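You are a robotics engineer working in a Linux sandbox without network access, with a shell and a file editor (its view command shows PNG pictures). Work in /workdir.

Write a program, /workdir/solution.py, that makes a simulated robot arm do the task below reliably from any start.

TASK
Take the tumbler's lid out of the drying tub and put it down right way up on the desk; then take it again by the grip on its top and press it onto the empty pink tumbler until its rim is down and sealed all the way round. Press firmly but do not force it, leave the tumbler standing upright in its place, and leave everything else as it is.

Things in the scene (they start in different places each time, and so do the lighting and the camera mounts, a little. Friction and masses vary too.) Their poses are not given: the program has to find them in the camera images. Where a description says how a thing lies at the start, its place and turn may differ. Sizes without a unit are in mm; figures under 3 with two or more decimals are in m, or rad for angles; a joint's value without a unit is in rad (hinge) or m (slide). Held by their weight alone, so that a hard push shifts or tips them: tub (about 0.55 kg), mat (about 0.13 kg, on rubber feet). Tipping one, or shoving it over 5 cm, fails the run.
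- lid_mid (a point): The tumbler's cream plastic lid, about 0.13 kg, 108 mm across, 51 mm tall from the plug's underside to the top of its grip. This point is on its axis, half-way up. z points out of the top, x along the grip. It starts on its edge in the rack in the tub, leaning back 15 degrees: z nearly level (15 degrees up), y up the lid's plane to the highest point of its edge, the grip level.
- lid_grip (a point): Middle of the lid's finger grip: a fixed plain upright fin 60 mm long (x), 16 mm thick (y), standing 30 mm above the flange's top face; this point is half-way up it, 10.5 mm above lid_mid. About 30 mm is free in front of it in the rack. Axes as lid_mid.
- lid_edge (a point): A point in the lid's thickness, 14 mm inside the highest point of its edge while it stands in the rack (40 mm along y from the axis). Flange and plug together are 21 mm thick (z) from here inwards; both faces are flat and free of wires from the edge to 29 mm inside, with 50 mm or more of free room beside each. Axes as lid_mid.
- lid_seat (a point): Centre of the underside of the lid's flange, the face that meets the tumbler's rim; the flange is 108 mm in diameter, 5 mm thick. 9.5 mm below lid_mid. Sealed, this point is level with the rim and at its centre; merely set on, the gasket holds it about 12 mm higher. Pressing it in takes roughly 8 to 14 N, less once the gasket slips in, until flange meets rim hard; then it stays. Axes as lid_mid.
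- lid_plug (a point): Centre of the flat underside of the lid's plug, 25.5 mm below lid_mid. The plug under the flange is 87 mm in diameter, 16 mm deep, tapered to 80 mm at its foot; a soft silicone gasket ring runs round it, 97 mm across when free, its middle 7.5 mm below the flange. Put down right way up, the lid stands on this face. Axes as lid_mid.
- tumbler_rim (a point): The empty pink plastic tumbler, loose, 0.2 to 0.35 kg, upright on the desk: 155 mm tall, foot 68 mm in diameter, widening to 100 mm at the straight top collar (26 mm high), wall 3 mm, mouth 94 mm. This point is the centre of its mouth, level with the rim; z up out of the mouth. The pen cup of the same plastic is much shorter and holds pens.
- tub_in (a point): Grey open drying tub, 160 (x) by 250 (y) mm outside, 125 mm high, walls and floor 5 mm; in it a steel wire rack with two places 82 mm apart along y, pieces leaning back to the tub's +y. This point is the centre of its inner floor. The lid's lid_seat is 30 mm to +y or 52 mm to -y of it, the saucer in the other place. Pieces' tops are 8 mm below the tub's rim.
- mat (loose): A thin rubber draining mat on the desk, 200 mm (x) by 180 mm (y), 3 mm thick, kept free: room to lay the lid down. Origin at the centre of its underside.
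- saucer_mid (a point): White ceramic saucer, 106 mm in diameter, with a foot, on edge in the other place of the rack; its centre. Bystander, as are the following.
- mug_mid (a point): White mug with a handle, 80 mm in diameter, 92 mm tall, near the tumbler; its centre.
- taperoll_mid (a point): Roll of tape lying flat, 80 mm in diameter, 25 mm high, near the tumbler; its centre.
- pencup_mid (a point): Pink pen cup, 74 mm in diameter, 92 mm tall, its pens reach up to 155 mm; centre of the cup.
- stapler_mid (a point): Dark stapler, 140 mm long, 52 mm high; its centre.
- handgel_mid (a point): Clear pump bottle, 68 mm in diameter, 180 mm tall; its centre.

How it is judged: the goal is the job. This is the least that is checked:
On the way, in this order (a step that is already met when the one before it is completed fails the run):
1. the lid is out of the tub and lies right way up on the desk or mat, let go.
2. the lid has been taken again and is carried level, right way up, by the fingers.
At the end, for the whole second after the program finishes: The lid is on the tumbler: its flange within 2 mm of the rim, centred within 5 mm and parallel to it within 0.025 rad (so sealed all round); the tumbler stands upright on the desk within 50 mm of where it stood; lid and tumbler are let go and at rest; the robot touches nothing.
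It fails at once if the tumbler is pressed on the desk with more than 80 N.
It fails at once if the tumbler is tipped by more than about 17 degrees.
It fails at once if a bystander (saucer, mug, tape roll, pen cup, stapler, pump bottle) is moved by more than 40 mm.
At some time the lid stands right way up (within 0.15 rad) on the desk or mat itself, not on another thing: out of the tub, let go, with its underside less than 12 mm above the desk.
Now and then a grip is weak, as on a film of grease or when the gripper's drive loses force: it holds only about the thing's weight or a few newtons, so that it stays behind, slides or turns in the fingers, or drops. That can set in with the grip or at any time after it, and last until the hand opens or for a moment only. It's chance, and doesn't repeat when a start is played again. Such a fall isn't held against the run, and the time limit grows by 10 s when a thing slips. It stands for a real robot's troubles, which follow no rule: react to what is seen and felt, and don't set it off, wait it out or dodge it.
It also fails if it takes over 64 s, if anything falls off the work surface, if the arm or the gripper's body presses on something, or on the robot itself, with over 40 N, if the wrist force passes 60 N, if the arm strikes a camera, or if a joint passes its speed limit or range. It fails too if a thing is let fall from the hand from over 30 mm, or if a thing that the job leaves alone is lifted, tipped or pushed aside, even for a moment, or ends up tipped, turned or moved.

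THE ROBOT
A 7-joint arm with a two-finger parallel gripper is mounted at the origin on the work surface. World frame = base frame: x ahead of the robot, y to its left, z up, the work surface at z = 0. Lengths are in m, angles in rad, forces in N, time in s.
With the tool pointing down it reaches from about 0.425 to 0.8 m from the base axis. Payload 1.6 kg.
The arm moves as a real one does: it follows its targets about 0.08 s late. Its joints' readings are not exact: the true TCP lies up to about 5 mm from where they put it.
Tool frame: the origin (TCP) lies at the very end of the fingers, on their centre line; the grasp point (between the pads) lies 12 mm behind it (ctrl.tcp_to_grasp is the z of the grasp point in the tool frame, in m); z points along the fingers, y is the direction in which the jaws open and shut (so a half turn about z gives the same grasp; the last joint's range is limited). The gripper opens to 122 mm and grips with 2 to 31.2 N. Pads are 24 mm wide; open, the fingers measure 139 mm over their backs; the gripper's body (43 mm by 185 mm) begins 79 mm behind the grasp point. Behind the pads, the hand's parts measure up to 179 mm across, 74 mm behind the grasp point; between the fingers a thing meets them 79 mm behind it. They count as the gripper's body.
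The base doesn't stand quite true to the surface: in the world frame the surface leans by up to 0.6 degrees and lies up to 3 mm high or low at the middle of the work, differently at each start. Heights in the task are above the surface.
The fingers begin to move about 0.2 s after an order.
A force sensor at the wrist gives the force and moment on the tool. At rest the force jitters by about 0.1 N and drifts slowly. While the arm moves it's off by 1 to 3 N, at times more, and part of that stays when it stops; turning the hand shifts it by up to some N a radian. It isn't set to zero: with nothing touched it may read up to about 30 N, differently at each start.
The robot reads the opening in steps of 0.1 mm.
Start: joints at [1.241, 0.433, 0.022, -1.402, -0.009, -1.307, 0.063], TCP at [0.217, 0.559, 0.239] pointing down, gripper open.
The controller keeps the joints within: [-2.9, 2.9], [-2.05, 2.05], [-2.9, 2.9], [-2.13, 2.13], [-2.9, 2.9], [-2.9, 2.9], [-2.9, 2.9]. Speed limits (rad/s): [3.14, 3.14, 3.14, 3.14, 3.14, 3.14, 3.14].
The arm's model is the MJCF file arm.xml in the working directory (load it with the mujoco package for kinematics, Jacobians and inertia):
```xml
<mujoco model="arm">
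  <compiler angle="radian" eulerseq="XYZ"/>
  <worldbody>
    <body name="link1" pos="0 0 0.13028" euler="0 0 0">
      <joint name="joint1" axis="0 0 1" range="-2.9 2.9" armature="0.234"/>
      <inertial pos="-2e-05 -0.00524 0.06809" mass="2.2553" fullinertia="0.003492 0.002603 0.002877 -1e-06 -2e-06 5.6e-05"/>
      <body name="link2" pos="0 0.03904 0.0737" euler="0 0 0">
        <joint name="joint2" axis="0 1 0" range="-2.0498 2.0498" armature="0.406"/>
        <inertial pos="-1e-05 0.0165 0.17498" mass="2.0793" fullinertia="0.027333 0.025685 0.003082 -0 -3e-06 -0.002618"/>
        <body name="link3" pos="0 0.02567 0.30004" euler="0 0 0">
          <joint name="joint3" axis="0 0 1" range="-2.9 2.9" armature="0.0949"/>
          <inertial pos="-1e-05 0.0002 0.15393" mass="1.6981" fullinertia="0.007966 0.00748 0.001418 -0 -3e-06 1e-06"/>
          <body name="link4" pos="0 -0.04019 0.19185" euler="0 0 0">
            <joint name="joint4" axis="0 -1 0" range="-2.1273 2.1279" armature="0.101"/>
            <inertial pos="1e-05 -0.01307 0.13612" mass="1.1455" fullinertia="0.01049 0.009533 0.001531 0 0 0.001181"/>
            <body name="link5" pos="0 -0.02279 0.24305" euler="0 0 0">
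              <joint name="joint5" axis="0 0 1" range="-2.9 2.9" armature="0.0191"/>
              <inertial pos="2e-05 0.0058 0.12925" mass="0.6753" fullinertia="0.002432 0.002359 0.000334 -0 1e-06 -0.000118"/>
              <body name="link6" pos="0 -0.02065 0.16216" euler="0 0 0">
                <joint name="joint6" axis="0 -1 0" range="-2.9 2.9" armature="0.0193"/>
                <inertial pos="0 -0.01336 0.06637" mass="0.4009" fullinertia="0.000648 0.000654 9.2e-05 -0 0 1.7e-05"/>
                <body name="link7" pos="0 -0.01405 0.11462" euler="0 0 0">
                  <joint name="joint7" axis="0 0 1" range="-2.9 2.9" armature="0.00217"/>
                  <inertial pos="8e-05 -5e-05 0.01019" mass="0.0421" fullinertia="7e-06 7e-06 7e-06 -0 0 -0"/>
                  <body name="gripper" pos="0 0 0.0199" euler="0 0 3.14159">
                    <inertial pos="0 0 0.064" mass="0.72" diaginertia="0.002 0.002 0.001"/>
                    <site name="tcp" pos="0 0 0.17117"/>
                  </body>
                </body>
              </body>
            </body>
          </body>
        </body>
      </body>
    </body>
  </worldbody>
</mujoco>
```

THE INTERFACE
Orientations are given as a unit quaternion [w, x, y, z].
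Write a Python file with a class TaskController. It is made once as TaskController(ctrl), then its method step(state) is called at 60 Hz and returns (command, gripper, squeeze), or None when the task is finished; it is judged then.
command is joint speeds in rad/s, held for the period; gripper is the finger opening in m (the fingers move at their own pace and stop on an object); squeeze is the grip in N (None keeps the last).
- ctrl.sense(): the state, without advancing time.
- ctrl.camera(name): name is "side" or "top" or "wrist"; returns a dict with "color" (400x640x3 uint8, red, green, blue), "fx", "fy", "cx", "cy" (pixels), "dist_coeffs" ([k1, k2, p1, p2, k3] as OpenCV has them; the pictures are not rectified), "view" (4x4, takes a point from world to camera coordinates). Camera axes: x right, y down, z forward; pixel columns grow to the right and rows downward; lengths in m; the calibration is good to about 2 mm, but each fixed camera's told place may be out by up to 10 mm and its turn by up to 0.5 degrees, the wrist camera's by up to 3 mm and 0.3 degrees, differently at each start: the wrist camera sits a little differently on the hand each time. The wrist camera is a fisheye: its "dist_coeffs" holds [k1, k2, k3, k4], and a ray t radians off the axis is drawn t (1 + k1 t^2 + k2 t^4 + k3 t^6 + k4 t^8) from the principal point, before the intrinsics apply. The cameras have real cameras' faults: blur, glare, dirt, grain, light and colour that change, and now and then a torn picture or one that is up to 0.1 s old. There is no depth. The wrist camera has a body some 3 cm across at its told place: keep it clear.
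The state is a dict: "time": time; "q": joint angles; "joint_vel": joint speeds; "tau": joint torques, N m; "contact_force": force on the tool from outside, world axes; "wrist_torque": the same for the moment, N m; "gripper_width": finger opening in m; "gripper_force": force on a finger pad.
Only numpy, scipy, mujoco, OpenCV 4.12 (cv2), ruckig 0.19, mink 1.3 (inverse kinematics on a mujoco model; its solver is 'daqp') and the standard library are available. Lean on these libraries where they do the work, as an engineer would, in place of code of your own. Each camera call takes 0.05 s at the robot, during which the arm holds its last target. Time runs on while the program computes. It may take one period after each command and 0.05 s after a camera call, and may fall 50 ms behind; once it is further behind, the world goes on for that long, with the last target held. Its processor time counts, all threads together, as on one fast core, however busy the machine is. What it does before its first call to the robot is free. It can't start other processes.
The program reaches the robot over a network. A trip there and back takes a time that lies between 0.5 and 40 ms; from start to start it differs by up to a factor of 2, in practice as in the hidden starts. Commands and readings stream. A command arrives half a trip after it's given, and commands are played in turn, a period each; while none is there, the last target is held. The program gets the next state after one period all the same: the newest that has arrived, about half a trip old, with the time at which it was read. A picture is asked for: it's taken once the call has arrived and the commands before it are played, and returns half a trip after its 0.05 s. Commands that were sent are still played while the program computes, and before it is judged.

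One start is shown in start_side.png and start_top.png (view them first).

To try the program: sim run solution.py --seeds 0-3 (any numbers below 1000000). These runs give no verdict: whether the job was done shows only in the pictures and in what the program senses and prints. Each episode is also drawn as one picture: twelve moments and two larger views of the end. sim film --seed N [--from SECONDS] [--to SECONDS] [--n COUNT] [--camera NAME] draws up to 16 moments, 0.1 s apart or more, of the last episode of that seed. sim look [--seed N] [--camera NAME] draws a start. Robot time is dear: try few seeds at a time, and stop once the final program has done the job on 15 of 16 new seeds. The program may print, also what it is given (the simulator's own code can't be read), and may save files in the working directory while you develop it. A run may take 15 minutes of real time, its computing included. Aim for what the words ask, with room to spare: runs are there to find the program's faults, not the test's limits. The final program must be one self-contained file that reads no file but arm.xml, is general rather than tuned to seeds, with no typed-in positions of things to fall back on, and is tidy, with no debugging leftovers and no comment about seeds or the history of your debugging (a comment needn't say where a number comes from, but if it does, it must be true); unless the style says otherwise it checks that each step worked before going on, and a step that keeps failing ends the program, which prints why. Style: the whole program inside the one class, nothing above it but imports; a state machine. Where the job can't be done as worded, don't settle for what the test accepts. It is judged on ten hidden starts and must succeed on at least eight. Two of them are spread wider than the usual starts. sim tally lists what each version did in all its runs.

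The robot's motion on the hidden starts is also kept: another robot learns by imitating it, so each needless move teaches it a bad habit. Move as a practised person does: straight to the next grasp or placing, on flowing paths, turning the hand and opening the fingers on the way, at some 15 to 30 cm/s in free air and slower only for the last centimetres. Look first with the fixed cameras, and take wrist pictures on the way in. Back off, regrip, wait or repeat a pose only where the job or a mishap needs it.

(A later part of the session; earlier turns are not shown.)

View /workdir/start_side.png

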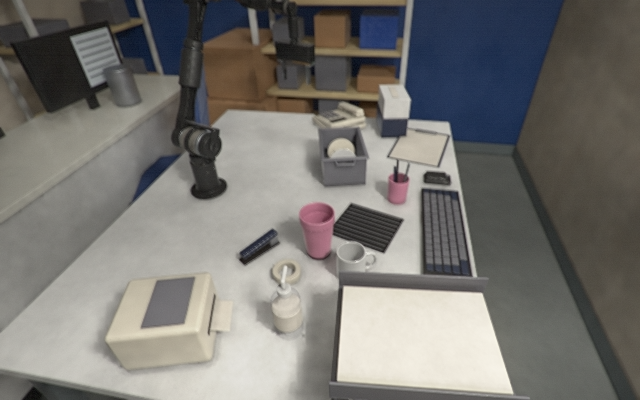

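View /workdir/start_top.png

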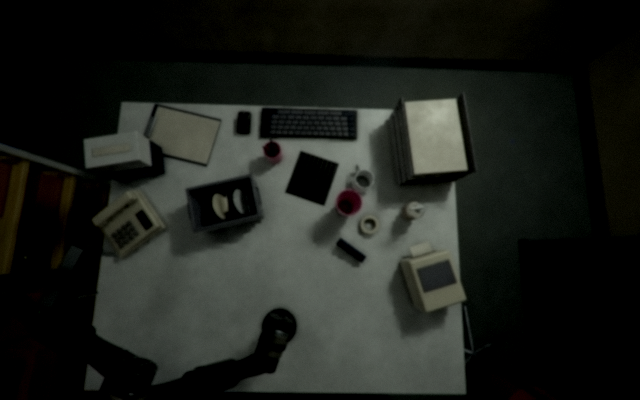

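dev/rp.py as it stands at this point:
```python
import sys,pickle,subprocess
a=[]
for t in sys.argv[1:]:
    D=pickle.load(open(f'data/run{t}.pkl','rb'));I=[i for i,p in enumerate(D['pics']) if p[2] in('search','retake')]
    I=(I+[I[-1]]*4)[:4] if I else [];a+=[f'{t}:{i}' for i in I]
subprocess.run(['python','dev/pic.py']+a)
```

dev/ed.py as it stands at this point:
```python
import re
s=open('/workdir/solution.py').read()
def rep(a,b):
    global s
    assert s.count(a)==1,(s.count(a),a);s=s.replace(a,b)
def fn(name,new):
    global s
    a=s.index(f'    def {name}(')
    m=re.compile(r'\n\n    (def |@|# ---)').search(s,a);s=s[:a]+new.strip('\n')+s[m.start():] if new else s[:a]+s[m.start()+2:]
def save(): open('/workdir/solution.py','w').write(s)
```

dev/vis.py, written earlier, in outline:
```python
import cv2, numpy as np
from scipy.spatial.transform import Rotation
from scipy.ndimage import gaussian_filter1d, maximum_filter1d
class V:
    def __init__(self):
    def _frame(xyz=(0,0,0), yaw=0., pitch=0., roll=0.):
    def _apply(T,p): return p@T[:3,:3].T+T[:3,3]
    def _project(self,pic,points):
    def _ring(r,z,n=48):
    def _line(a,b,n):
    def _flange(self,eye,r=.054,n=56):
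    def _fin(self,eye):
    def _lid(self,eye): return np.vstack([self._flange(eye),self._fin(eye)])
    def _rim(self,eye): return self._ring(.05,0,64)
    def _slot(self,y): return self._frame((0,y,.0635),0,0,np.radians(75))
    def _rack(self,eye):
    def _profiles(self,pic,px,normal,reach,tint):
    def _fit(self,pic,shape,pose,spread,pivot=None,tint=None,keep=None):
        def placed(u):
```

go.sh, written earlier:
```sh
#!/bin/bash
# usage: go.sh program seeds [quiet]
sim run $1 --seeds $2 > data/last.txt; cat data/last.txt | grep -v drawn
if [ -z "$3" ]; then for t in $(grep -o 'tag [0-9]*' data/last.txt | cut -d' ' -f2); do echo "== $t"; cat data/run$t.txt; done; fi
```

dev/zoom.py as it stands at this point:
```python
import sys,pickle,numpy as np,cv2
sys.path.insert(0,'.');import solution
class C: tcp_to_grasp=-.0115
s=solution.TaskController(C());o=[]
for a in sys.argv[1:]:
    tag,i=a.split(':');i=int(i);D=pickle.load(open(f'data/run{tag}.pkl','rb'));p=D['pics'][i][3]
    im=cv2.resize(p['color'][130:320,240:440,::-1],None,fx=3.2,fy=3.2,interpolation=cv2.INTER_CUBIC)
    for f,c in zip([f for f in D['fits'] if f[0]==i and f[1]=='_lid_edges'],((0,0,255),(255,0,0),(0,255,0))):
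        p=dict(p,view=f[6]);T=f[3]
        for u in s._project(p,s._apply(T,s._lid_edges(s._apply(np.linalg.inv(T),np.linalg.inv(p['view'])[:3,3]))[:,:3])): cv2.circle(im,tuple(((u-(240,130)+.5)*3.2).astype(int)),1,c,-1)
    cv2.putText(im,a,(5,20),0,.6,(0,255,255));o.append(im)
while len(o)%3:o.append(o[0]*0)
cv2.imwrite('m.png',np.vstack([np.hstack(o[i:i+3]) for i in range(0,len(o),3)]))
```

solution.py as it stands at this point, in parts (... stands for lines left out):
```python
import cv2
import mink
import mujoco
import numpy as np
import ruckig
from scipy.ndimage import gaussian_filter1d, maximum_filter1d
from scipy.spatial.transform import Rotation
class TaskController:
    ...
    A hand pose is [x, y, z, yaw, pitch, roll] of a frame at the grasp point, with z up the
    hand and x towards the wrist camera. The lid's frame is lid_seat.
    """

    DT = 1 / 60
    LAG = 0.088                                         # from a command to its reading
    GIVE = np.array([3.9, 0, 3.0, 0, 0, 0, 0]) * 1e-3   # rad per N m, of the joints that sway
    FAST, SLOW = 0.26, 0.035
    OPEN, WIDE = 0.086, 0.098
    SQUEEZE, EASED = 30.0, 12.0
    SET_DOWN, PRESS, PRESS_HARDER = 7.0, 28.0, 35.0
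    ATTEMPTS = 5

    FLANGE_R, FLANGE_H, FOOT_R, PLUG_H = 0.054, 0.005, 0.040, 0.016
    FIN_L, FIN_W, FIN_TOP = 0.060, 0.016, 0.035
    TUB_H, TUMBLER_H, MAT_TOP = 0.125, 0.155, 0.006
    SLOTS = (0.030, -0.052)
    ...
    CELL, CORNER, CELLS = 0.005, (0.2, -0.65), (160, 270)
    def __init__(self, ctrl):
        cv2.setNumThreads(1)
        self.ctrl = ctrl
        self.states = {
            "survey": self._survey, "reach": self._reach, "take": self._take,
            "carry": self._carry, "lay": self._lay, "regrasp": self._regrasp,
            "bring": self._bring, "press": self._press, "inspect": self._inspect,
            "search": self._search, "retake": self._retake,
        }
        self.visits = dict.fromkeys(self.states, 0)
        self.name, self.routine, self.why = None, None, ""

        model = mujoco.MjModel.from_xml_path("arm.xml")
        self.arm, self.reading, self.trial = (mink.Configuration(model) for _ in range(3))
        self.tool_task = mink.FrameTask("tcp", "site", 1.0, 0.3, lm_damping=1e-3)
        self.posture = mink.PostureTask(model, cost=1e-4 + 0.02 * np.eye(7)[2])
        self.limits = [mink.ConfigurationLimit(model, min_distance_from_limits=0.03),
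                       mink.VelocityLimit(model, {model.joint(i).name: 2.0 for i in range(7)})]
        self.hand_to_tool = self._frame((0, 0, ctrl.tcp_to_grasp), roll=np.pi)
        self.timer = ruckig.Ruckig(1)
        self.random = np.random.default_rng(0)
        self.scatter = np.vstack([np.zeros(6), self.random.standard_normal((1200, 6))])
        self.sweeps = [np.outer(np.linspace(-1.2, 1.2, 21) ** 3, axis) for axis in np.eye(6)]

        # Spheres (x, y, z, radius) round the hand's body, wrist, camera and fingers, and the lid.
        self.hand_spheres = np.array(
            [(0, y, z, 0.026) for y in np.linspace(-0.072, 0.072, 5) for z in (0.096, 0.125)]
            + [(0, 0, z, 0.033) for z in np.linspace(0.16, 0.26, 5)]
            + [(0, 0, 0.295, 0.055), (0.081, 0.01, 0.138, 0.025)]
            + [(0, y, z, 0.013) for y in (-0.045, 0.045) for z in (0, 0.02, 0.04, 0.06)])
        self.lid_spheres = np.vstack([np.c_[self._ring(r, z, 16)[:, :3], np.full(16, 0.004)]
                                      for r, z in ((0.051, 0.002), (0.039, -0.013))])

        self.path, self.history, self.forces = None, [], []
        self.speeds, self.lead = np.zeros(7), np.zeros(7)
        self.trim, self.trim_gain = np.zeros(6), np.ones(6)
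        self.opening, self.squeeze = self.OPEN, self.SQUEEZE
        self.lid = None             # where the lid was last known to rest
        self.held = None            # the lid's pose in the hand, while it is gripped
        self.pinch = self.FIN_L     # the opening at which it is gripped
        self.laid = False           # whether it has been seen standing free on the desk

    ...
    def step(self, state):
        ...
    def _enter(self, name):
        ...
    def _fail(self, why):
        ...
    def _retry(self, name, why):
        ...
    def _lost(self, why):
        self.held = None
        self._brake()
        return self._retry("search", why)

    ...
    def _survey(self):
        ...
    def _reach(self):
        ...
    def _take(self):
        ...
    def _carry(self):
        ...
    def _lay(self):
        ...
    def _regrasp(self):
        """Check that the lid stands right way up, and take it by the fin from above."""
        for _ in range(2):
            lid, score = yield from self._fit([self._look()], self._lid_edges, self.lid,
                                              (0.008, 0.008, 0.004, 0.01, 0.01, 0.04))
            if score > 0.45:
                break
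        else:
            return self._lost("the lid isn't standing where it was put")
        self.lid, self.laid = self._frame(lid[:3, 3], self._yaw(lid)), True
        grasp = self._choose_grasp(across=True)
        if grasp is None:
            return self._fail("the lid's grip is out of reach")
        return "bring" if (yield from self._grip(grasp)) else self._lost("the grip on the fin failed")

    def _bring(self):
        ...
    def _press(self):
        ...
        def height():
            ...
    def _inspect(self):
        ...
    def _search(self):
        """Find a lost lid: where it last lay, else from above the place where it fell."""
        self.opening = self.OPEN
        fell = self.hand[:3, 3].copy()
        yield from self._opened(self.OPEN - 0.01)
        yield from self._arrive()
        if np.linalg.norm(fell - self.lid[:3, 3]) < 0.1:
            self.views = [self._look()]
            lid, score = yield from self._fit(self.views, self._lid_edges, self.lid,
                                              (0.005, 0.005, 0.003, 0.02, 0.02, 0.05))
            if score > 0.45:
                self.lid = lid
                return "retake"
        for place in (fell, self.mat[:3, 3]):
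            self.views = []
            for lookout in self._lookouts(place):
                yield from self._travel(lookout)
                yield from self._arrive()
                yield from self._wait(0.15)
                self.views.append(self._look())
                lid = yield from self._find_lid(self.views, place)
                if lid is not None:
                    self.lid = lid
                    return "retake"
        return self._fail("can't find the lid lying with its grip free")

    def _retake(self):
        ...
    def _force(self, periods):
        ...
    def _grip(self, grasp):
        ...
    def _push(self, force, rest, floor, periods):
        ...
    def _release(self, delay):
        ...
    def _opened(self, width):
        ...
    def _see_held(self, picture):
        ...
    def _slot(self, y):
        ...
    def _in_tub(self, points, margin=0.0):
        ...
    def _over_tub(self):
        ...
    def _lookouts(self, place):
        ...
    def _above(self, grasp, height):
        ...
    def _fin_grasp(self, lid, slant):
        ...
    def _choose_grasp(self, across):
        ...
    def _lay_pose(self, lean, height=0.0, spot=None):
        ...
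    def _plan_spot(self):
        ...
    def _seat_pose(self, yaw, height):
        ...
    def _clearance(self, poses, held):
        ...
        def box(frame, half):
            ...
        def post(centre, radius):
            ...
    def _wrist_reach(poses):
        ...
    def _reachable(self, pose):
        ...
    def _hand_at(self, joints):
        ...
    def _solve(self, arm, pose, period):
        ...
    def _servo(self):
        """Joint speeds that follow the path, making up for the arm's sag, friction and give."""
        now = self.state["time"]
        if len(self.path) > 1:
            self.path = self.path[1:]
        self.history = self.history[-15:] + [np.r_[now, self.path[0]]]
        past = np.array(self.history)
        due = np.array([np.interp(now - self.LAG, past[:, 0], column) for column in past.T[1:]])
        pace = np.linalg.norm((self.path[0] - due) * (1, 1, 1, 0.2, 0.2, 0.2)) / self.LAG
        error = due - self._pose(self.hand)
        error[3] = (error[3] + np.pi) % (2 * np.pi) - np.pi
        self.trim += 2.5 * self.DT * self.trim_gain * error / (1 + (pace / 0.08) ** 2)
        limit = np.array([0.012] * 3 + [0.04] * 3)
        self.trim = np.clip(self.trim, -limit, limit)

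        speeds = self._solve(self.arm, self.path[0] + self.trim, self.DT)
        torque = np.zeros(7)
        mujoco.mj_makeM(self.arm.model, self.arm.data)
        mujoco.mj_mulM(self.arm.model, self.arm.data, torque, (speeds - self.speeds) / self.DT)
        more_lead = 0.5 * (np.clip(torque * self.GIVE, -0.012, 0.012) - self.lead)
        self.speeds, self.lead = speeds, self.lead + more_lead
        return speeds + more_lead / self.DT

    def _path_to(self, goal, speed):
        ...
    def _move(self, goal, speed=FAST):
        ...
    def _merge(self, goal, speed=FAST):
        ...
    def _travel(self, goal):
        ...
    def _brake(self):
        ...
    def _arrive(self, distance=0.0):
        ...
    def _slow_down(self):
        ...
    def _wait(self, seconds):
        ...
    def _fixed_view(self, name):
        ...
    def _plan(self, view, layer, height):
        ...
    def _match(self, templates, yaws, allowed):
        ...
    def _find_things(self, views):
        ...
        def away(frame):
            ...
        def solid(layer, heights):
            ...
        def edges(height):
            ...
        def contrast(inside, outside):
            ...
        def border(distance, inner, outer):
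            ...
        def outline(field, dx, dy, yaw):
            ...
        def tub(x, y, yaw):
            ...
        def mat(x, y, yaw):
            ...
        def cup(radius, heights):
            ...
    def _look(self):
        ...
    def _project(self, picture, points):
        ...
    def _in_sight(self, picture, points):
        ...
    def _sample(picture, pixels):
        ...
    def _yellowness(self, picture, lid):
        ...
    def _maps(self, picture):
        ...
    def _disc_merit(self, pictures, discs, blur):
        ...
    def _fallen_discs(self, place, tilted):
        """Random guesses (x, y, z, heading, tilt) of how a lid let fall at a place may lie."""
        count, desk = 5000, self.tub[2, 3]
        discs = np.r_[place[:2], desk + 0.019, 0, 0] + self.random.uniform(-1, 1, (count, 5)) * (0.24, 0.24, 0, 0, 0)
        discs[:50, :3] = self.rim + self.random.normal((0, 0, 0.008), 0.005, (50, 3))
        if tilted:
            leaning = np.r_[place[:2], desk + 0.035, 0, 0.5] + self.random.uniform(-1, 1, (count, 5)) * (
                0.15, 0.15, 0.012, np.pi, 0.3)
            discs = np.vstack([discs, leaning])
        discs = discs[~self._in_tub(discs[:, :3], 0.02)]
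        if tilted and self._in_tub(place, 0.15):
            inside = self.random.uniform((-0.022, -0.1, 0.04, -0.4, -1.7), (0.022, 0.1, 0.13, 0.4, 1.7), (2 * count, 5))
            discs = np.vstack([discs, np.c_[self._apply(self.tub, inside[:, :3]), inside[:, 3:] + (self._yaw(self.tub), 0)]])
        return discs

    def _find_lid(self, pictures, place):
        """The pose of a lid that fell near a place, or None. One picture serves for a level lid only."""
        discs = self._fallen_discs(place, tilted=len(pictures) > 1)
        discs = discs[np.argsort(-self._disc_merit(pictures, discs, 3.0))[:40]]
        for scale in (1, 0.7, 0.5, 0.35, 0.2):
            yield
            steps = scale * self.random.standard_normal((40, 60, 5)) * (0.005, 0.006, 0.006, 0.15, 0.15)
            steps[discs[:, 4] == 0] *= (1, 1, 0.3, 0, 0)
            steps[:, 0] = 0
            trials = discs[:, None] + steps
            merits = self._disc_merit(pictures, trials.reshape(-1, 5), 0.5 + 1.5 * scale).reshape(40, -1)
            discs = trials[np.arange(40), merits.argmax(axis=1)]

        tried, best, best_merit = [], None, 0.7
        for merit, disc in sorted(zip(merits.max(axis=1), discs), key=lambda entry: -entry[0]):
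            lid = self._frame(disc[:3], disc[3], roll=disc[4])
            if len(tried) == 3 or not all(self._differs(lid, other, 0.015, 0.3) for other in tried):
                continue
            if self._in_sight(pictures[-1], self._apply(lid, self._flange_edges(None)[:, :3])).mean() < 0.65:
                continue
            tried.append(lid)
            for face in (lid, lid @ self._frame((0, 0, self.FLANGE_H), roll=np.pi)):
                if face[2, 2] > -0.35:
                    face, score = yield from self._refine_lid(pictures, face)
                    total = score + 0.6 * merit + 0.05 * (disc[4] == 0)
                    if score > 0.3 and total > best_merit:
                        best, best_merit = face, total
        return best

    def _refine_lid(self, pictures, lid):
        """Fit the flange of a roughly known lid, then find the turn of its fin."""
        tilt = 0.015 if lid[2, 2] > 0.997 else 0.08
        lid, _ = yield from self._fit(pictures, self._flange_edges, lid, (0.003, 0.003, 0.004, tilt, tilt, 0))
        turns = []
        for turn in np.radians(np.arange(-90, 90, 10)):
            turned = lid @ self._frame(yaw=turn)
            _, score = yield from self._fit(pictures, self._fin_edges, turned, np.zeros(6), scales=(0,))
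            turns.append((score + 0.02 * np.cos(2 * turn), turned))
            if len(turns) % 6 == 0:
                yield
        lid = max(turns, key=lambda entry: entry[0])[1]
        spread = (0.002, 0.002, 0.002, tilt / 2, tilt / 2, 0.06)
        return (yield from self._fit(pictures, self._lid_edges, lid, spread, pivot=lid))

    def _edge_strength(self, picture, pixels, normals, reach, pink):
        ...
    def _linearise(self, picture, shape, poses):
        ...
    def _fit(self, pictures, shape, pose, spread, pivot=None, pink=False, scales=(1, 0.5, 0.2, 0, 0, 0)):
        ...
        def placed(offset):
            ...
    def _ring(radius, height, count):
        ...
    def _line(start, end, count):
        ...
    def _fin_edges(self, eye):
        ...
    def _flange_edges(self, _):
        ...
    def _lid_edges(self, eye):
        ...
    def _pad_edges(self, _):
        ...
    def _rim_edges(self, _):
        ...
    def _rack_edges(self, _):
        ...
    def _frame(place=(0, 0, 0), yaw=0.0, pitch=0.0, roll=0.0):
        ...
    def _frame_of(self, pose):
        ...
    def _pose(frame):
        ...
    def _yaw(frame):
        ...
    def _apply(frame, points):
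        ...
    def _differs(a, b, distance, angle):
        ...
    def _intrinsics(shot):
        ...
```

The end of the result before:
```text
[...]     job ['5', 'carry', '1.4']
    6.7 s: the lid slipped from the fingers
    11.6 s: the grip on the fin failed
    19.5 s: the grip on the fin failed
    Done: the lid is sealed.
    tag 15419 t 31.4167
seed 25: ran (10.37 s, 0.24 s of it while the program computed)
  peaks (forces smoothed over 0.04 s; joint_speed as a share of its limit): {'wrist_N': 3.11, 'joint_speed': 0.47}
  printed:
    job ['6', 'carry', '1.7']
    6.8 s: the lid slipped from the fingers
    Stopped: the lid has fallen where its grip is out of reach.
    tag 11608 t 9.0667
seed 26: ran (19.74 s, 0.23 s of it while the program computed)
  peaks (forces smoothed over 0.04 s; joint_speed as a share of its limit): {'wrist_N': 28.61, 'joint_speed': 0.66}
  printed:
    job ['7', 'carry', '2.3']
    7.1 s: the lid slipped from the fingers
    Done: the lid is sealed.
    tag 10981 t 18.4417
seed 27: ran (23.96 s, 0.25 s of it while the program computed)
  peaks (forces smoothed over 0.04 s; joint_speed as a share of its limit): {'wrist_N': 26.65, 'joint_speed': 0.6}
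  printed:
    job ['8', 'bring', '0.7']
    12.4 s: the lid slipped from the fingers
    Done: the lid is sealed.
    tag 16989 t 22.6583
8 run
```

```bash
cd /workdir; for t in 20039 22243 14226 15419 11608; do echo == $t; sed -n '/dropped/,$p' data/run$t.txt | grep -v flange | cut -c1-75 | head -22; done; python dev/rp.py 20039 22243 14226 15419 11608
```

View /workdir/m.png

```text
== 20039
dropped at [411.5 256.4 218.  -82.5  14.1  -0.8]
5.93 -> search 
   8.03 pic8 _lid_edges 0.42 [408.   80.3  12.8 -10.7   0.   -0.1] hand: [ 
   8.15 pic8 _lid_edges 0.20 [510.4 101.   19.8  60.7   0.1   0. ] hand: [ 
   8.27 pic8 _lid_edges 0.23 [499.2 118.9  14.3 -19.3  -0.    0. ] hand: [ 
  FOUND None
   9.65 pic9 _lid_edges 0.44 [398.2 261.2  47.5  47.8  20.2 -28.7] hand: [ 
   9.77 pic9 _lid_edges 0.38 [393.8 278.2  15.2  14.2   5.9 -24.4] hand: [ 
   9.88 pic9 _lid_edges 0.39 [399.3 265.8  41.   16.7  10.6 -40.9] hand: [ 
  FOUND [398.2 261.2  47.5  47.8  20.2 -28.7]
9.88 -> retake 
   11.17 pic10 _lid_edges 0.43 [398.4 261.   46.9  29.9   9.8 -33.8] hand: 
14.82 -> search 
   15.15 pic11 _lid_edges 0.44 [397.4 262.1  48.8  30.1   9.6 -34.2] hand: 
   17.13 pic12 _lid_edges 0.27 [619.1 434.6  22.9  -0.7  -0.2   0.2] hand: 
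   17.25 pic12 _lid_edges 0.33 [409.4 102.1  17.4  51.3  -0.   -0. ] hand: 
   17.37 pic12 _lid_edges 0.25 [497.4 118.3   9.3 -48.   -0.    0. ] hand: 
  FOUND None
   18.69 pic13 _lid_edges 0.41 [397.7 261.8  49.9  53.1  17.7 -29.2] hand: 
   18.81 pic13 _lid_edges 0.38 [397.9 266.8  39.8  14.6   2.4 -42.7] hand: 
   18.93 pic13 _lid_edges 0.37 [395.4 267.9  39.7 -14.1 -30.  -34.1] hand: 
  FOUND [397.7 261.8  49.9  53.1  17.7 -29.2]
== 22243
dropped at [ 504.   347.5  176.1 -122.    23.6   -0.3]
6.01 -> search 
   7.78 pic8 _lid_edges 0.36 [390.6 531.6   4.8  49.3   0.1  -0. ] hand: [ 
   7.89 pic8 _lid_edges 0.29 [392.5 551.8  14.8 -41.3   0.4   0.1] hand: [ 
  FOUND [390.6 531.6   4.8  49.3   0.1  -0. ]
7.89 -> retake 
   9.51 pic9 _lid_edges 0.22 [398.2 535.4  -3.3  23.5  -0.1  -0.2] hand: [ 
9.51 -> search 
   11.22 pic10 _lid_edges 0.36 [322.3 652.5   4.6  19.1  -0.1  -0.1] hand: 
   11.34 pic10 _lid_edges 0.32 [352.4 604.4  22.4  39.3   0.    0.2] hand: 
   11.46 pic10 _lid_edges 0.32 [335.4 632.   16.9  13.4  -0.3  -0.3] hand: 
  FOUND [322.3 652.5   4.6  19.1  -0.1  -0.1]
11.46 -> retake 
   12.81 pic11 _lid_edges 0.27 [325.9 647.4   6.7  19.9  -0.2  -0. ] hand: 
12.81 -> search 
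   14.53 pic12 _lid_edges 0.31 [451.1 831.3   9.4 -20.   -0.3  -0. ] hand: 
   14.64 pic12 _lid_edges 0.37 [319.8 632.5  14.3 -23.    0.   -0. ] hand: 
   14.76 pic12 _lid_edges 0.33 [362.5 595.4  15.7  -1.7  -0.    0.1] hand: 
  FOUND [319.8 632.5  14.3 -23.    0.   -0. ]
14.76 -> retake 
   16.06 pic13 _lid_edges 0.30 [311.8 633.2  15.3   5.    0.2   0. ] hand: 
16.06 -> search 
== 14226
dropped at [443.5 334.4 136.9 -69.1  24.1  -0.5]
5.26 -> search 
   6.80 pic8 _lid_edges 0.39 [391.1 596.7  14.  -11.2  -0.9  -0.8] hand: [-
   6.92 pic8 _lid_edges 0.37 [365.  588.3  17.8  69.7   0.1   0.1] hand: [-
   7.03 pic8 _lid_edges 0.29 [296.1 573.4  21.5 -93.2   0.1  -0. ] hand: [-
  FOUND [391.1 596.7  14.  -11.2  -0.9  -0.8]
7.03 -> retake 
   8.85 pic9 _lid_edges 0.22 [391.4 602.   18.1 -58.4  -1.    0.2] hand: [ 
8.85 -> search 
   10.52 pic10 _lid_edges 0.33 [358.2 599.2  21.7   8.6   0.1   0.2] hand: 
   10.63 pic10 _lid_edges 0.34 [325.6 639.8  15.6   9.6  -0.    0.2] hand: 
   10.75 pic10 _lid_edges 0.33 [464.6 808.5   9.5 -31.9   0.   -0.7] hand: 
  FOUND [358.2 599.2  21.7   8.6   0.1   0.2]
10.75 -> retake 
   12.02 pic11 _lid_edges 0.32 [360.1 600.3  30.   18.3   0.2   0.6] hand: 
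13.05 -> search 
   13.38 pic12 _lid_edges 0.27 [357.8 602.5  34.3  19.1   0.5   1.2] hand: 
   15.02 pic13 _lid_edges 0.34 [326.4 639.3  15.9   8.7  -0.    0.1] hand: 
   15.13 pic13 _lid_edges 0.33 [358.3 599.4  21.6   9.    0.1   0.2] hand: 
   15.25 pic13 _lid_edges 0.25 [503.5 643.9  11.6  49.5   0.3   0. ] hand: 
  FOUND [326.4 639.3  15.9   8.7  -0.    0.1]
15.25 -> retake 
== 15419
dropped at [ 487.4   34.7  225.1 -130.4  -27.1   -0.2]
6.74 -> search 
   9.11 pic8 _lid_edges 0.37 [539.1   1.5   6.8  11.8   0.1   0. ] hand: [ 
   9.22 pic8 _lid_edges 0.14 [717.7 -42.9  30.8  -0.5  -1.1   0.1] hand: [ 
   9.34 pic8 _lid_edges 0.17 [748.9 -21.1  21.   -9.   -0.1   0.1] hand: [-
  FOUND [539.1   1.5   6.8  11.8   0.1   0. ]
9.34 -> retake 
   10.69 pic9 _lid_edges 0.31 [531.9   1.8   9.3  20.4   0.4  -0.3] hand: [
11.57 -> search 
   11.91 pic10 _lid_edges 0.26 [525.4   2.8   9.1  22.1   0.7  -1.4] hand: 
   14.04 pic11 _lid_edges 0.18 [707.4  -0.7  28.1  29.9  -1.6  -0.9] hand: 
   14.16 pic11 _lid_edges 0.28 [750.2   4.9  18.5  59.9  -0.   -0. ] hand: 
   14.28 pic11 _lid_edges 0.25 [575.4  37.4  22.6  71.2   0.2  -0.2] hand: 
  FOUND None
   15.66 pic12 _lid_edges 0.61 [546.4 -76.1  40.2  22.2 -23.7  46.2] hand: 
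   15.78 pic12 _lid_edges 0.61 [585.2 -72.4  40.8  38.4 -37.   37.2] hand: 
   15.89 pic12 _lid_edges 0.56 [585.  -37.2  39.8  76.6 -54.3  11.7] hand: 
  FOUND [546.4 -76.1  40.2  22.2 -23.7  46.2]
15.89 -> retake 
   17.99 pic13 _lid_edges 0.50 [541.8 -73.9  44.   22.7 -23.9  45.9] hand: 
19.48 -> search 
   20.12 pic14 _lid_edges 0.30 [550.3 -72.   41.5  25.8 -24.3  45.4] hand: 
== 11608
dropped at [449.7 103.9 219.7 -95.2 -19.3   0.8]
6.80 -> search 
   8.83 pic8 _lid_edges 0.40 [416.   51.2  13.6  -0.1  -0.2   0.1] hand: [ 
   8.95 pic8 _lid_edges 0.21 [ 586.7 -184.    28.4   20.7    0.2   -0.4] ha
   9.07 pic8 _lid_edges 0.24 [ 596.6 -198.6    5.3   30.9    0.5    0.1] ha
  FOUND [416.   51.2  13.6  -0.1  -0.2   0.1]
9.07 -> retake 
9.07 -> failed
```

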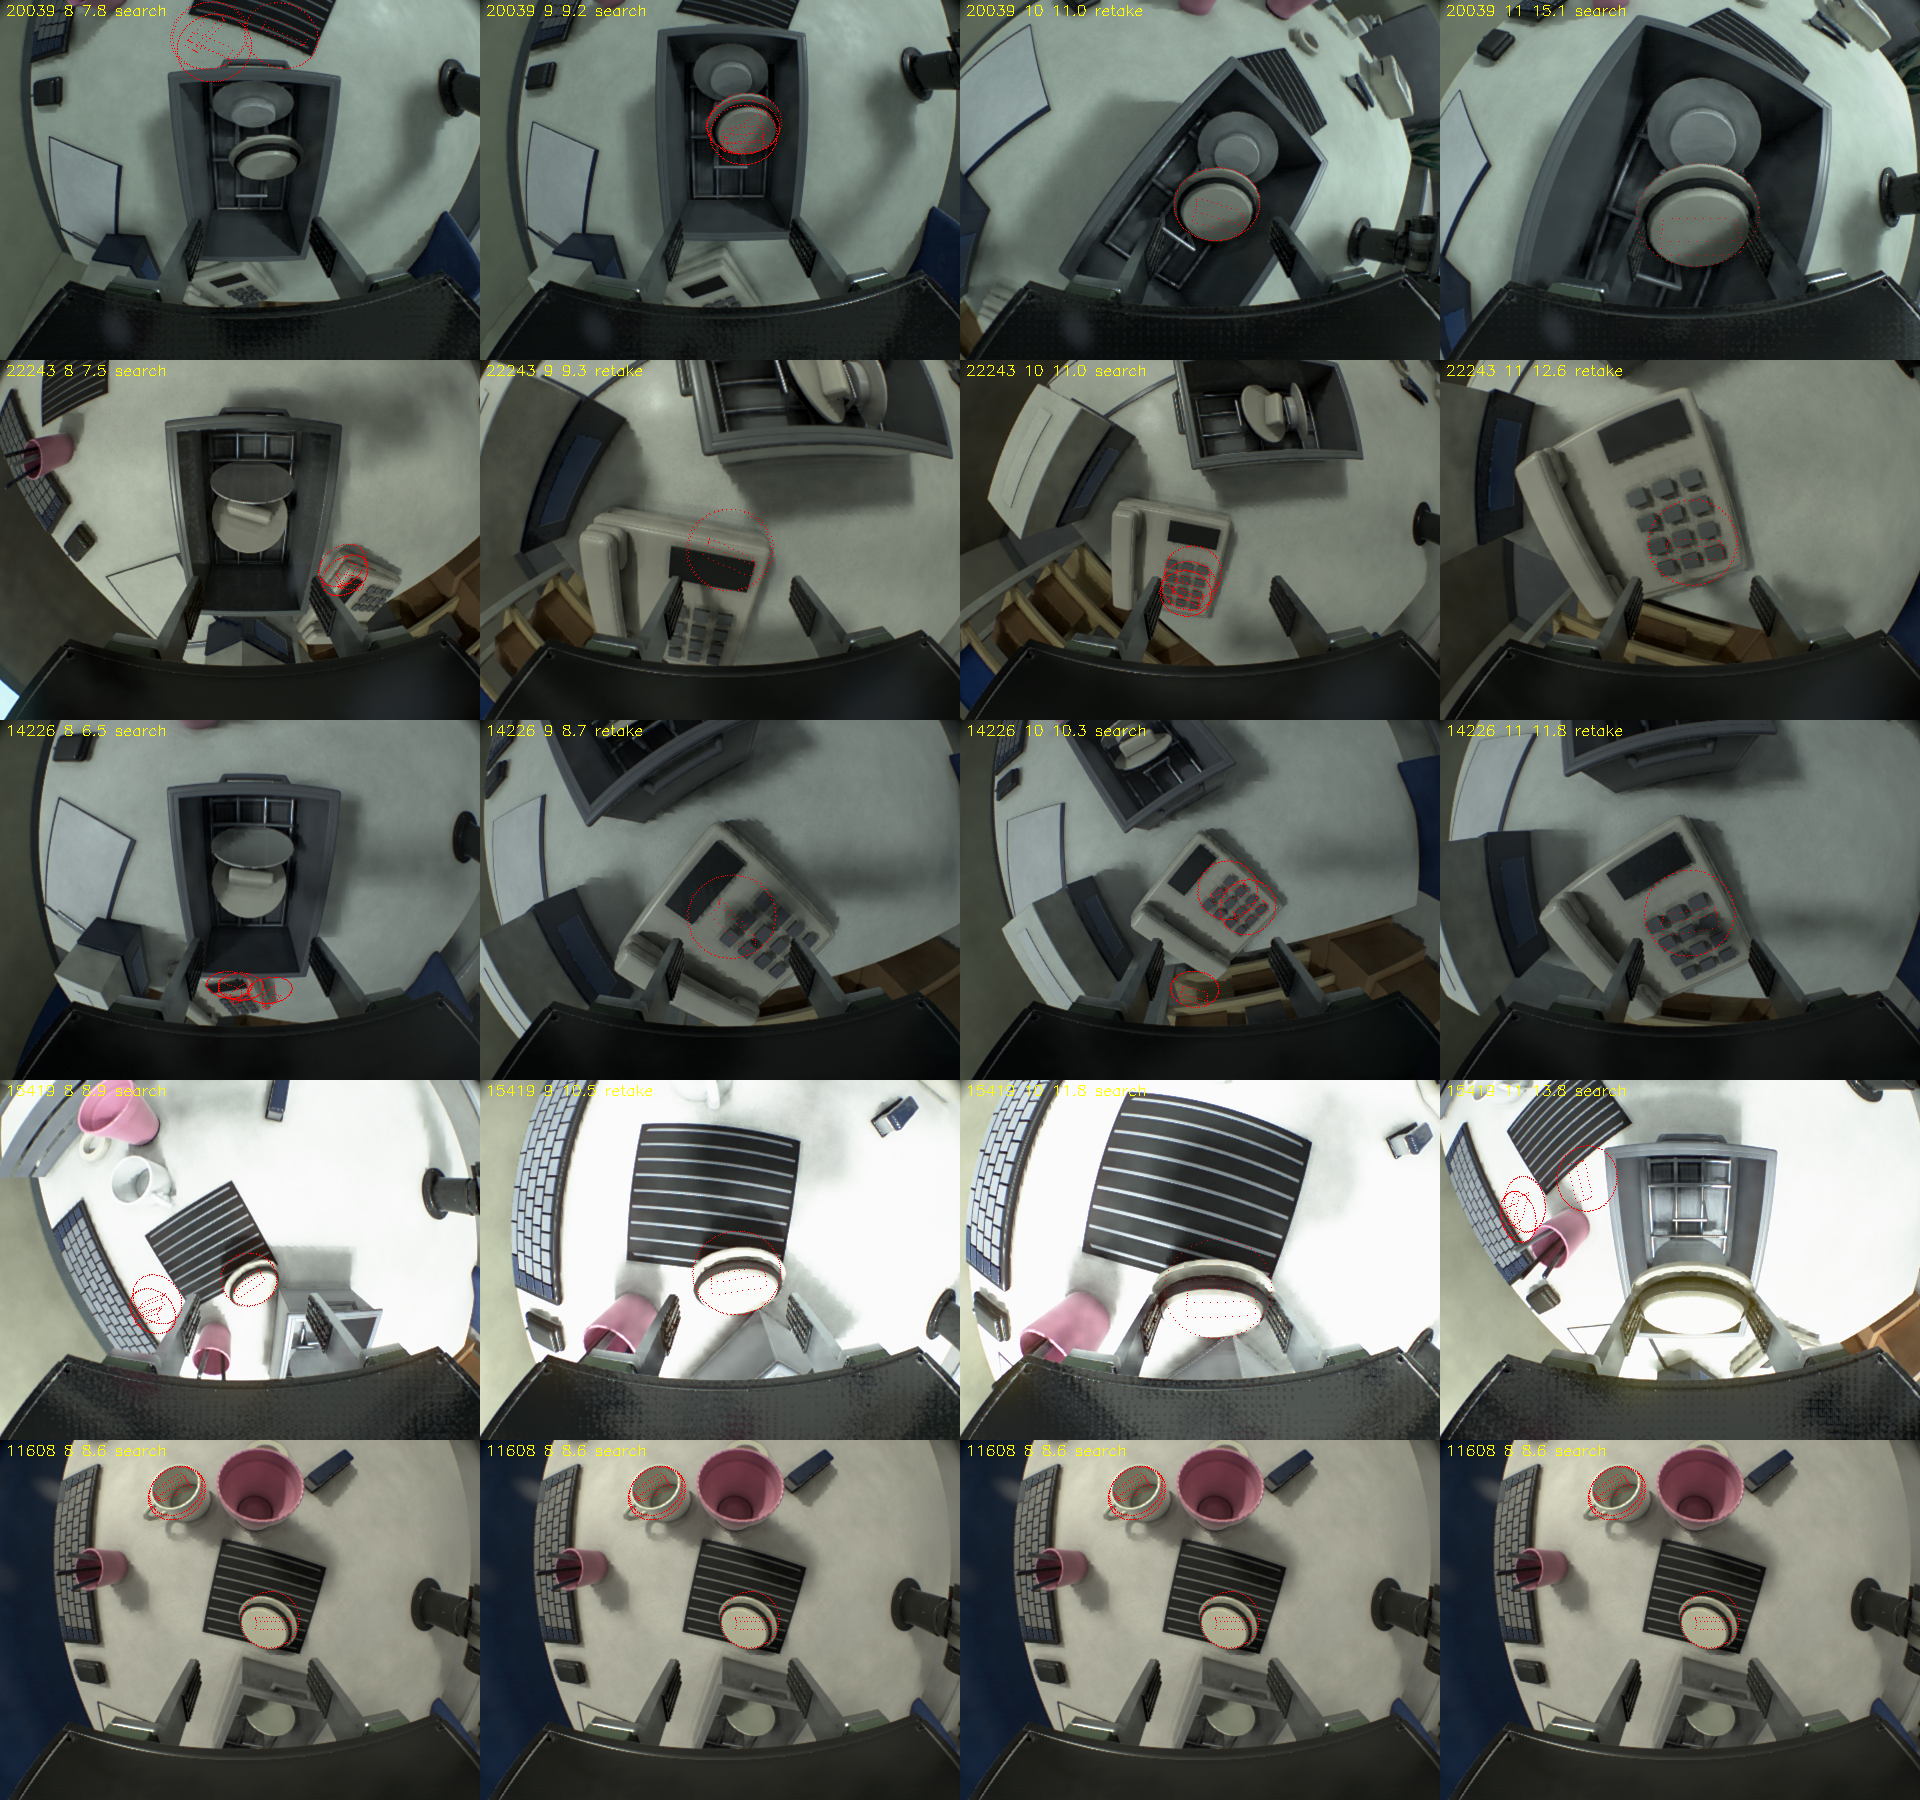

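```bash
cd /workdir; python - <<'E'
import pickle,numpy as np
np.set_printoptions(precision=2,suppress=True,linewidth=200)
D=pickle.load(open('data/run15419.pkl','rb'));L=D['log'];v=np.array([l['joint_vel'] for l in L]);i=abs(v).max(1).argmax()
for l in L[i-24:i+12:2]: print(round(l['time'],2),l['name'],l['q'],l['joint_vel'],l['ref'])
E
for t in 16462 10981 16989; do sed -n '/dropped/,/retake/p' data/run$t.txt | grep -v flange | cut -c1-75; grep -A3 retake data/run$t.txt | grep lid_e|cut -c1-75; done
```

```text
16.71 retake [ 0.25  0.22  0.02 -1.82  0.07 -0.93  1.91] [-0.7  -0.18 -0.   -0.43  0.52  0.54 -1.73] [ 0.51  0.1   0.21 -1.61  0.16  0.18]
16.74 retake [ 0.23  0.21  0.02 -1.83  0.09 -0.91  1.85] [-0.73 -0.13 -0.   -0.42  0.58  0.54 -1.72] [ 0.51  0.09  0.2  -1.58  0.17  0.19]
16.77 retake [ 0.2   0.21  0.02 -1.84  0.11 -0.9   1.79] [-0.75 -0.08 -0.   -0.41  0.64  0.54 -1.82] [ 0.51  0.09  0.2  -1.56  0.17  0.2 ]
16.81 retake [ 0.18  0.2   0.02 -1.86  0.13 -0.88  1.73] [-0.78 -0.03  0.   -0.4   0.7   0.53 -1.92] [ 0.51  0.08  0.19 -1.53  0.18  0.21]
16.84 retake [ 0.15  0.2   0.02 -1.87  0.16 -0.86  1.66] [-0.89  0.01  0.07 -0.4   0.76  0.52 -1.94] [ 0.51  0.07  0.19 -1.51  0.19  0.23]
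16.88 retake [ 0.12  0.2   0.03 -1.88  0.18 -0.84  1.6 ] [-1.04  0.02  0.19 -0.41  0.72  0.53 -1.97] [ 0.51  0.06  0.18 -1.49  0.2   0.24]
16.91 retake [ 0.08  0.2   0.04 -1.9   0.2  -0.83  1.53] [-1.17  0.    0.32 -0.41  0.72  0.48 -1.98] [ 0.51  0.05  0.17 -1.46  0.21  0.25]
16.94 retake [ 0.04  0.21  0.05 -1.91  0.23 -0.81  1.47] [-1.26 -0.    0.4  -0.2   1.01  0.14 -1.37] [ 0.51  0.04  0.17 -1.44  0.22  0.26]
16.98 retake [-0.    0.2   0.07 -1.92  0.26 -0.8   1.42] [-1.23 -0.02  0.49 -0.29  0.68  0.62 -2.93] [ 0.51  0.03  0.16 -1.41  0.23  0.27]
17.01 retake [-0.05  0.21  0.09 -1.93  0.27 -0.78  1.34] [-1.38  0.21  0.67 -0.25  0.37  0.48 -1.9 ] [ 0.51  0.03  0.16 -1.39  0.24  0.28]
17.04 retake [-0.1   0.21  0.11 -1.93  0.3  -0.77  1.28] [-1.61  0.12  0.65 -0.1   1.2   0.1  -1.41] [ 0.51  0.02  0.15 -1.37  0.25  0.29]
17.07 retake [-0.15  0.22  0.13 -1.94  0.33 -0.75  1.21] [-1.37  0.27  0.56 -0.47  0.35  1.13 -2.28] [ 0.51  0.01  0.15 -1.34  0.26  0.3 ]
17.11 retake [-0.2   0.23  0.15 -1.95  0.34 -0.75  1.14] [-1.42  0.43  0.49 -0.31  1.09 -0.24 -3.14] [ 0.51 -0.    0.14 -1.32  0.26  0.31]
17.14 retake [-0.24  0.24  0.16 -1.96  0.36 -0.75  1.07] [-1.17  0.33  0.43 -0.22  0.66 -0.46 -1.42] [ 0.51 -0.01  0.14 -1.3   0.27  0.32]
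17.18 retake [-0.27  0.25  0.18 -1.97  0.39 -0.76  1.01] [-0.97  0.31  0.34 -0.05  0.39  0.13 -2.34] [ 0.51 -0.02  0.14 -1.27  0.28  0.33]
17.21 retake [-0.31  0.27  0.18 -1.97  0.41 -0.76  0.93] [-0.93  0.35  0.27  0.09  0.64  0.02 -1.06] [ 0.51 -0.03  0.13 -1.25  0.29  0.34]
17.24 retake [-0.33  0.28  0.19 -1.96  0.44 -0.76  0.88] [-0.72  0.4  -0.    0.14  0.68 -0.34 -1.85] [ 0.51 -0.04  0.13 -1.22  0.3   0.35]
17.27 retake [-0.35  0.29  0.18 -1.96  0.47 -0.78  0.8 ] [-0.49  0.43 -0.34  0.23  0.85 -0.68 -2.53] [ 0.51 -0.04  0.13 -1.2   0.31  0.36]
dropped at [ 465.8  340.   212.  -104.5   21.9   -0.3]
6.03 -> search 
   7.94 pic8 _lid_edges 0.11 [487.7 123.7  18.6  -0.   -0.1  -0.2] hand: [ 
   8.06 pic8 _lid_edges 0.17 [704.  371.6  11.3  -0.   -0.2  -0. ] hand: [ 
   8.18 pic8 _lid_edges 0.11 [479.5 125.6  27.6 -10.   -0.1  -0.2] hand: [ 
  FOUND None
   9.53 pic9 _lid_edges 0.61 [465.  338.2  54.3 -17.    3.1  42.3] hand: [ 
   9.65 pic9 _lid_edges 0.37 [467.  343.4  60.5 -20.   -0.4 -34. ] hand: [ 
   9.77 pic9 _lid_edges 0.36 [464.  352.2  45.   -8.   12.8  62.3] hand: [ 
  FOUND [465.  338.2  54.3 -17.    3.1  42.3]
9.77 -> retake 
   10.73 pic10 _lid_edges 0.55 [464.9 338.2  54.  -17.6   3.8  42.3] hand: 
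dropped at [576.3 -59.4 210.4 -71.2 -52.    2. ]
7.08 -> search 
   9.62 pic8 _lid_edges 0.68 [576.3 -83.9  21.7  30.8  -0.    0.2] hand: [ 
   9.74 pic8 _lid_edges 0.30 [ 592.5 -333.8    2.5   -0.8   -0.1    0.1] ha
   9.86 pic8 _lid_edges 0.29 [ 569.4 -327.3    3.7  -28.8    0.2    0.2] ha
  FOUND [576.3 -83.9  21.7  30.8  -0.    0.2]
9.86 -> retake 
   11.12 pic9 _lid_edges 0.64 [575.5 -83.1  19.5  23.6  -0.    0.2] hand: [
dropped at [ 464.2 -112.1  146.3  -94.    -0.    -0.5]
12.44 -> search 
   14.12 pic10 _lid_edges 0.64 [ 469.3 -114.9   25.1   -8.5    0.2    0.2] 
   14.24 pic10 _lid_edges 0.26 [618.9 -41.6  12.2  10.8  -0.   -0.1] hand: 
  FOUND [ 469.3 -114.9   25.1   -8.5    0.2    0.2]
14.24 -> retake 
   15.49 pic11 _lid_edges 0.63 [ 466.  -115.2   22.9   -0.8    0.1    0.5]
```

```bash
cd /workdir; python - <<'E'
import sys;sys.path.insert(0,'dev')
import ed,re
from ed import *
rep('''        if len(self.path) > 1:
            self.path = self.path[1:]
''','''        if abs(self.speeds).max() > self.JOINT_SPEED:
            ticks, slower = np.arange(len(self.path)), np.arange(0, len(self.path), 0.95)
            self.path = np.transpose([np.interp(slower, ticks, column) for column in self.path.T])
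        if len(self.path) > 1:
            self.path = self.path[1:]
''')
rep('FAST, SLOW = 0.26, 0.035','FAST, SLOW, JOINT_SPEED = 0.26, 0.035, 1.35')
rep('.name: 2.0 for','.name: 1.7 for')
rep('''        self.held = None
        self._brake()''','''        self.fell = (self.lid if self.held is None else self.hand)[:3, 3].copy()
        self.held = None
        self._brake()''')
rep('''        fell = self.hand[:3, 3].copy()
''','')
rep('np.linalg.norm(fell - self.lid[:3, 3]) < 0.1:','np.linalg.norm(self.fell - self.lid[:3, 3]) < 0.1:')
rep('''            if score > 0.45:
                self.lid = lid
                return "retake"
        for place in (fell, self.mat[:3, 3]):''','''            if score > 0.45 and not self._shows_gasket(self.views[0], lid):
                self.lid = lid
                return "retake"
        for place in (self.fell, self.mat[:3, 3]):''')
rep('''                lid = yield from self._find_lid(self.views, place)
''','''                if len(self.views) == 1 and self._in_tub(place):
                    continue
                lid = yield from self._find_lid(self.views, place)
''')
rep('[], None, 0.7','[], None, 0.88')
rep('if score > 0.3 and total > best_merit:','if score > 0.33 and total > best_merit and not self._shows_gasket(pictures[-1], face):')
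rep('(0.24, 0.24, 0, 0, 0)','(0.22, 0.22, 0, 0, 0)')
rep('''    def _refine_lid(''','''    def _shows_gasket(self, picture, lid):
        """Whether the face taken for the lid's top has the dark ring of its underside."""
        face = self._apply(lid, np.vstack([self._ring(r, 0.004, 32)[:, :3] for r in np.linspace(0.02, 0.046, 6)]))
        face = face[self._in_sight(picture, face)]
        if not len(face):
            return False
        grey = self._sample(picture, self._project(picture, face)[None])[0].mean(axis=1)
        return np.mean(grey < 0.42 * np.percentile(grey, 70)) > 0.07

    def _refine_lid(''')
rep('''can't find the lid lying with its grip free''','''the lid has fallen out of sight or upside down''')
save()
E
cat > dev/f1.py <<'E'
import sys,pickle,numpy as np,cv2,time,glob
sys.path.insert(0,'.');sys.path.insert(0,'dev');import solution
from vis import run
np.set_printoptions(precision=0,suppress=True,linewidth=170)
class C: tcp_to_grasp=-.0115
s=solution.TaskController(C());k=[1e3]*3+[57.3]*3
og=s._shows_gasket
def g(p,l):
    r=og(p,l)
    if r: print('      gasket')
    return r
s._shows_gasket=g
for tag in sys.argv[1:]:
    D=pickle.load(open(f'data/run{tag}.pkl','rb'))
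    for P,pl,s.tub,s.rim in D['finds'][:3]:
        for p in P:p['rgb']=np.float32(p['color'])
        T=run(s._find_lid(P,pl));print(tag,len(P),None if T is None else s._pose(T)*k)
    L=D['log'];v=abs(np.array([l['joint_vel'] for l in L]));print('   speeds',{n:(round(v[[l['name']==n for l in L]].max(),1),int(v[[l['name']==n for l in L]].max(0).argmax())) for n in dict.fromkeys(l['name'] for l in L)})
E
python dev/f1.py 20039 22243 14226 15419 11608 16462 10981 16989 | sed 's/np.float64//g'
```

```text
20039 1 None
      gasket
      gasket
      gasket
20039 2 None
20039 1 None
   speeds {'survey': ((0.0), 5), 'reach': ((1.1), 6), 'take': ((0.7), 6), 'carry': ((1.1), 4), 'search': ((1.1), 6), 'retake': ((0.9), 6), 'failed': ((0.1), 0)}
22243 1 None
22243 1 [323. 652.   7.  20.  -0.  -0.]
22243 1 [453. 831.  11.  48.  -0.  -0.]
   speeds {'survey': ((0.0), 5), 'reach': ((1.3), 6), 'take': ((0.8), 5), 'carry': ((0.6), 5), 'search': ((1.1), 3), 'retake': ((2.0), 2), 'failed': ((0.2), 5)}
14226 1 None
14226 1 None
14226 1 [327. 638.  17.   8.   0.   0.]
   speeds {'survey': ((0.0), 5), 'reach': ((1.1), 6), 'take': ((0.6), 6), 'carry': ((0.5), 5), 'search': ((1.0), 6), 'retake': ((1.3), 6), 'failed': ((0.2), 6)}
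      gasket
15419 1 None
15419 1 None
15419 2 [544. -62.  42. -25.  43.  51.]
   speeds {'survey': ((0.0), 5), 'reach': ((1.1), 6), 'take': ((0.4), 5), 'carry': ((1.2), 5), 'search': ((1.4), 4), 'retake': ((3.1), 6), 'bring': ((1.0), 6), 'press': ((0.4), 5), 'inspect': ((0.4), 5), 'done': ((0.0), 6)}
      gasket
11608 1 None
   speeds {'survey': ((0.0), 5), 'reach': ((1.2), 6), 'take': ((0.5), 5), 'carry': ((0.8), 4), 'search': ((1.5), 6), 'failed': ((0.0), 5)}
16462 1 None
16462 2 [465. 338.  54. -16.   3.  42.]
   speeds {'survey': ((0.0), 0), 'reach': ((1.2), 6), 'take': ((0.8), 6), 'carry': ((0.8), 4), 'search': ((0.8), 3), 'retake': ((1.4), 6), 'lay': ((1.1), 6), 'regrasp': ((0.5), 6), 'bring': ((0.9), 6), 'press': ((1.0), 6), 'inspect': ((0.9), 6), 'done': ((0.0), 4)}
10981 1 [576. -84.  22.  31.  -0.   0.]
   speeds {'survey': ((0.0), 1), 'reach': ((0.9), 6), 'take': ((0.3), 5), 'carry': ((1.2), 4), 'search': ((2.1), 4), 'retake': ((0.5), 5), 'bring': ((0.5), 5), 'press': ((0.4), 6), 'inspect': ((0.3), 5), 'done': ((0.0), 0)}
16989 1 [ 469. -115.   25.   -9.    0.    0.]
   speeds {'survey': ((0.0), 0), 'reach': ((1.0), 6), 'take': ((0.9), 6), 'carry': ((1.2), 4), 'lay': ((1.9), 6), 'regrasp': ((0.6), 6), 'bring': ((1.2), 6), 'search': ((1.2), 6), 'retake': ((1.4), 6), 'press': ((0.3), 5), 'inspect': ((0.5), 5), 'done': ((0.0), 5)}
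```

```bash
cd /workdir; mv data/run* data/old/; dev/go.sh dev/rec.py 30-37 q; cat > dev/sp.py <<'E'
import sys,pickle,numpy as np,re
np.set_printoptions(precision=1,suppress=True,linewidth=200)
for tag in re.findall(r'tag (\d+)',open('data/last.txt').read()):
    D=pickle.load(open(f'data/run{tag}.pkl','rb'));L=D['log'];v=abs(np.array([l['joint_vel'] for l in L]));t=np.array([l['time'] for l in L]);m=v.max(1).copy();o=[]
    for _ in range(3):
        i=m.argmax();o.append(f"{m[i]:.2f}@{t[i]:.2f} j{v[i].argmax()+1} {L[i]['name']} w{L[i]['gripper_width']*1e3:.0f}");m[abs(t-t[i])<.5]=0
    print(tag,o,[x[x.index('('):] for x in D['out'] if '-> lay' in x])
E
python dev/sp.py
```

```text
seed 30: ran (18.55 s, 0.24 s of it while the program computed)
  peaks (forces smoothed over 0.04 s; joint_speed as a share of its limit): {'wrist_N': 28.37, 'joint_speed': 0.42}
  printed:
    Done: the lid is sealed.
    tag 16986 t 17.25
seed 31: ran (18.42 s, 0.26 s of it while the program computed)
  peaks (forces smoothed over 0.04 s; joint_speed as a share of its limit): {'wrist_N': 28.4, 'joint_speed': 0.43}
  printed:
    Done: the lid is sealed.
    tag 28607 t 17.1167
seed 32: ran (18.57 s, 0.27 s of it while the program computed)
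  peaks (forces smoothed over 0.04 s; joint_speed as a share of its limit): {'wrist_N': 26.3, 'joint_speed': 0.43}
  printed:
    Done: the lid is sealed.
    tag 10405 t 17.275
seed 33: ran (18.57 s, 0.24 s of it while the program computed)
  peaks (forces smoothed over 0.04 s; joint_speed as a share of its limit): {'wrist_N': 27.78, 'joint_speed': 0.38}
  printed:
    Done: the lid is sealed.
    tag 7776 t 17.2667
seed 34: ran (18.16 s, 0.25 s of it while the program computed)
  peaks (forces smoothed over 0.04 s; joint_speed as a share of its limit): {'wrist_N': 27.57, 'joint_speed': 0.44}
  printed:
    Done: the lid is sealed.
    tag 21436 t 16.8583
seed 35: ran (17.99 s, 0.25 s of it while the program computed)
  peaks (forces smoothed over 0.04 s; joint_speed as a share of its limit): {'wrist_N': 26.78, 'joint_speed': 0.43}
  printed:
    Done: the lid is sealed.
    tag 15499 t 16.6917
seed 36: ran (18.19 s, 0.25 s of it while the program computed)
  peaks (forces smoothed over 0.04 s; joint_speed as a share of its limit): {'wrist_N': 28.5, 'joint_speed': 0.43}
  printed:
    Done: the lid is sealed.
    tag 19979 t 16.8917
seed 37: ran (17.84 s, 0.25 s of it while the program computed)
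  peaks (forces smoothed over 0.04 s; joint_speed as a share of its limit): {'wrist_N': 28.5, 'joint_speed': 0.43}
  printed:
    Done: the lid is sealed.
    tag 14905 t 16.5417
8 run
16986 ['1.32@10.17 j7 lay w98', '1.17@1.16 j7 reach w86', '1.07@12.37 j7 bring w60'] ['(array([ 463.1, -102. ,   17.9,  -30. ,    0. ,    0. ]), 0.0, array([40.9]))']
28607 ['1.35@9.82 j7 lay w98', '1.33@6.32 j5 carry w60', '1.12@6.82 j5 carry w60'] ['(array([512.7, -98.8,  21.4, -10. ,   0. ,   0. ]), 0.0, array([25.2]))']
10405 ['1.33@9.97 j7 lay w98', '1.18@1.18 j7 reach w86', '1.09@2.53 j7 reach w86'] ['(array([475. , -60. ,  18.9, -20. ,   0. ,   0. ]), 0.0, array([27.8]))']
7776 ['1.18@1.16 j7 reach w86', '1.14@2.81 j7 reach w86', '1.06@1.66 j7 reach w86'] ['(array([538.3, -36.2,  20.3, -30. ,   0. ,   0. ]), 0.0, array([29.1]))']
21436 ['1.37@9.72 j7 lay w98', '1.17@1.17 j7 reach w86', '1.09@12.56 j7 bring w60'] ['(array([485. , -40. ,  20.7,   0. ,   0. ,   0. ]), 0.0, array([25.7]))']
15499 ['1.34@12.12 j7 bring w60', '1.33@9.78 j7 lay w98', '1.08@5.96 j5 carry w60'] ['(array([452. , -68. ,  20.5, -10. ,   0. ,   0. ]), 0.4, array([30.2]))']
19979 ['1.34@9.56 j7 lay w98', '1.32@8.57 j7 lay w61', '1.20@6.03 j5 carry w60'] ['(array([485. ,  -5. ,  18.8, -10. ,   0. ,   0. ]), 0.0, array([39.7]))']
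14905 ['1.37@9.53 j7 lay w98', '1.13@5.78 j5 carry w60', '1.06@1.13 j7 reach w86'] ['(array([ 492. , -128. ,   15.3,  -10. ,    0. ,    0. ]), 0.0, array([24.9]))']
```

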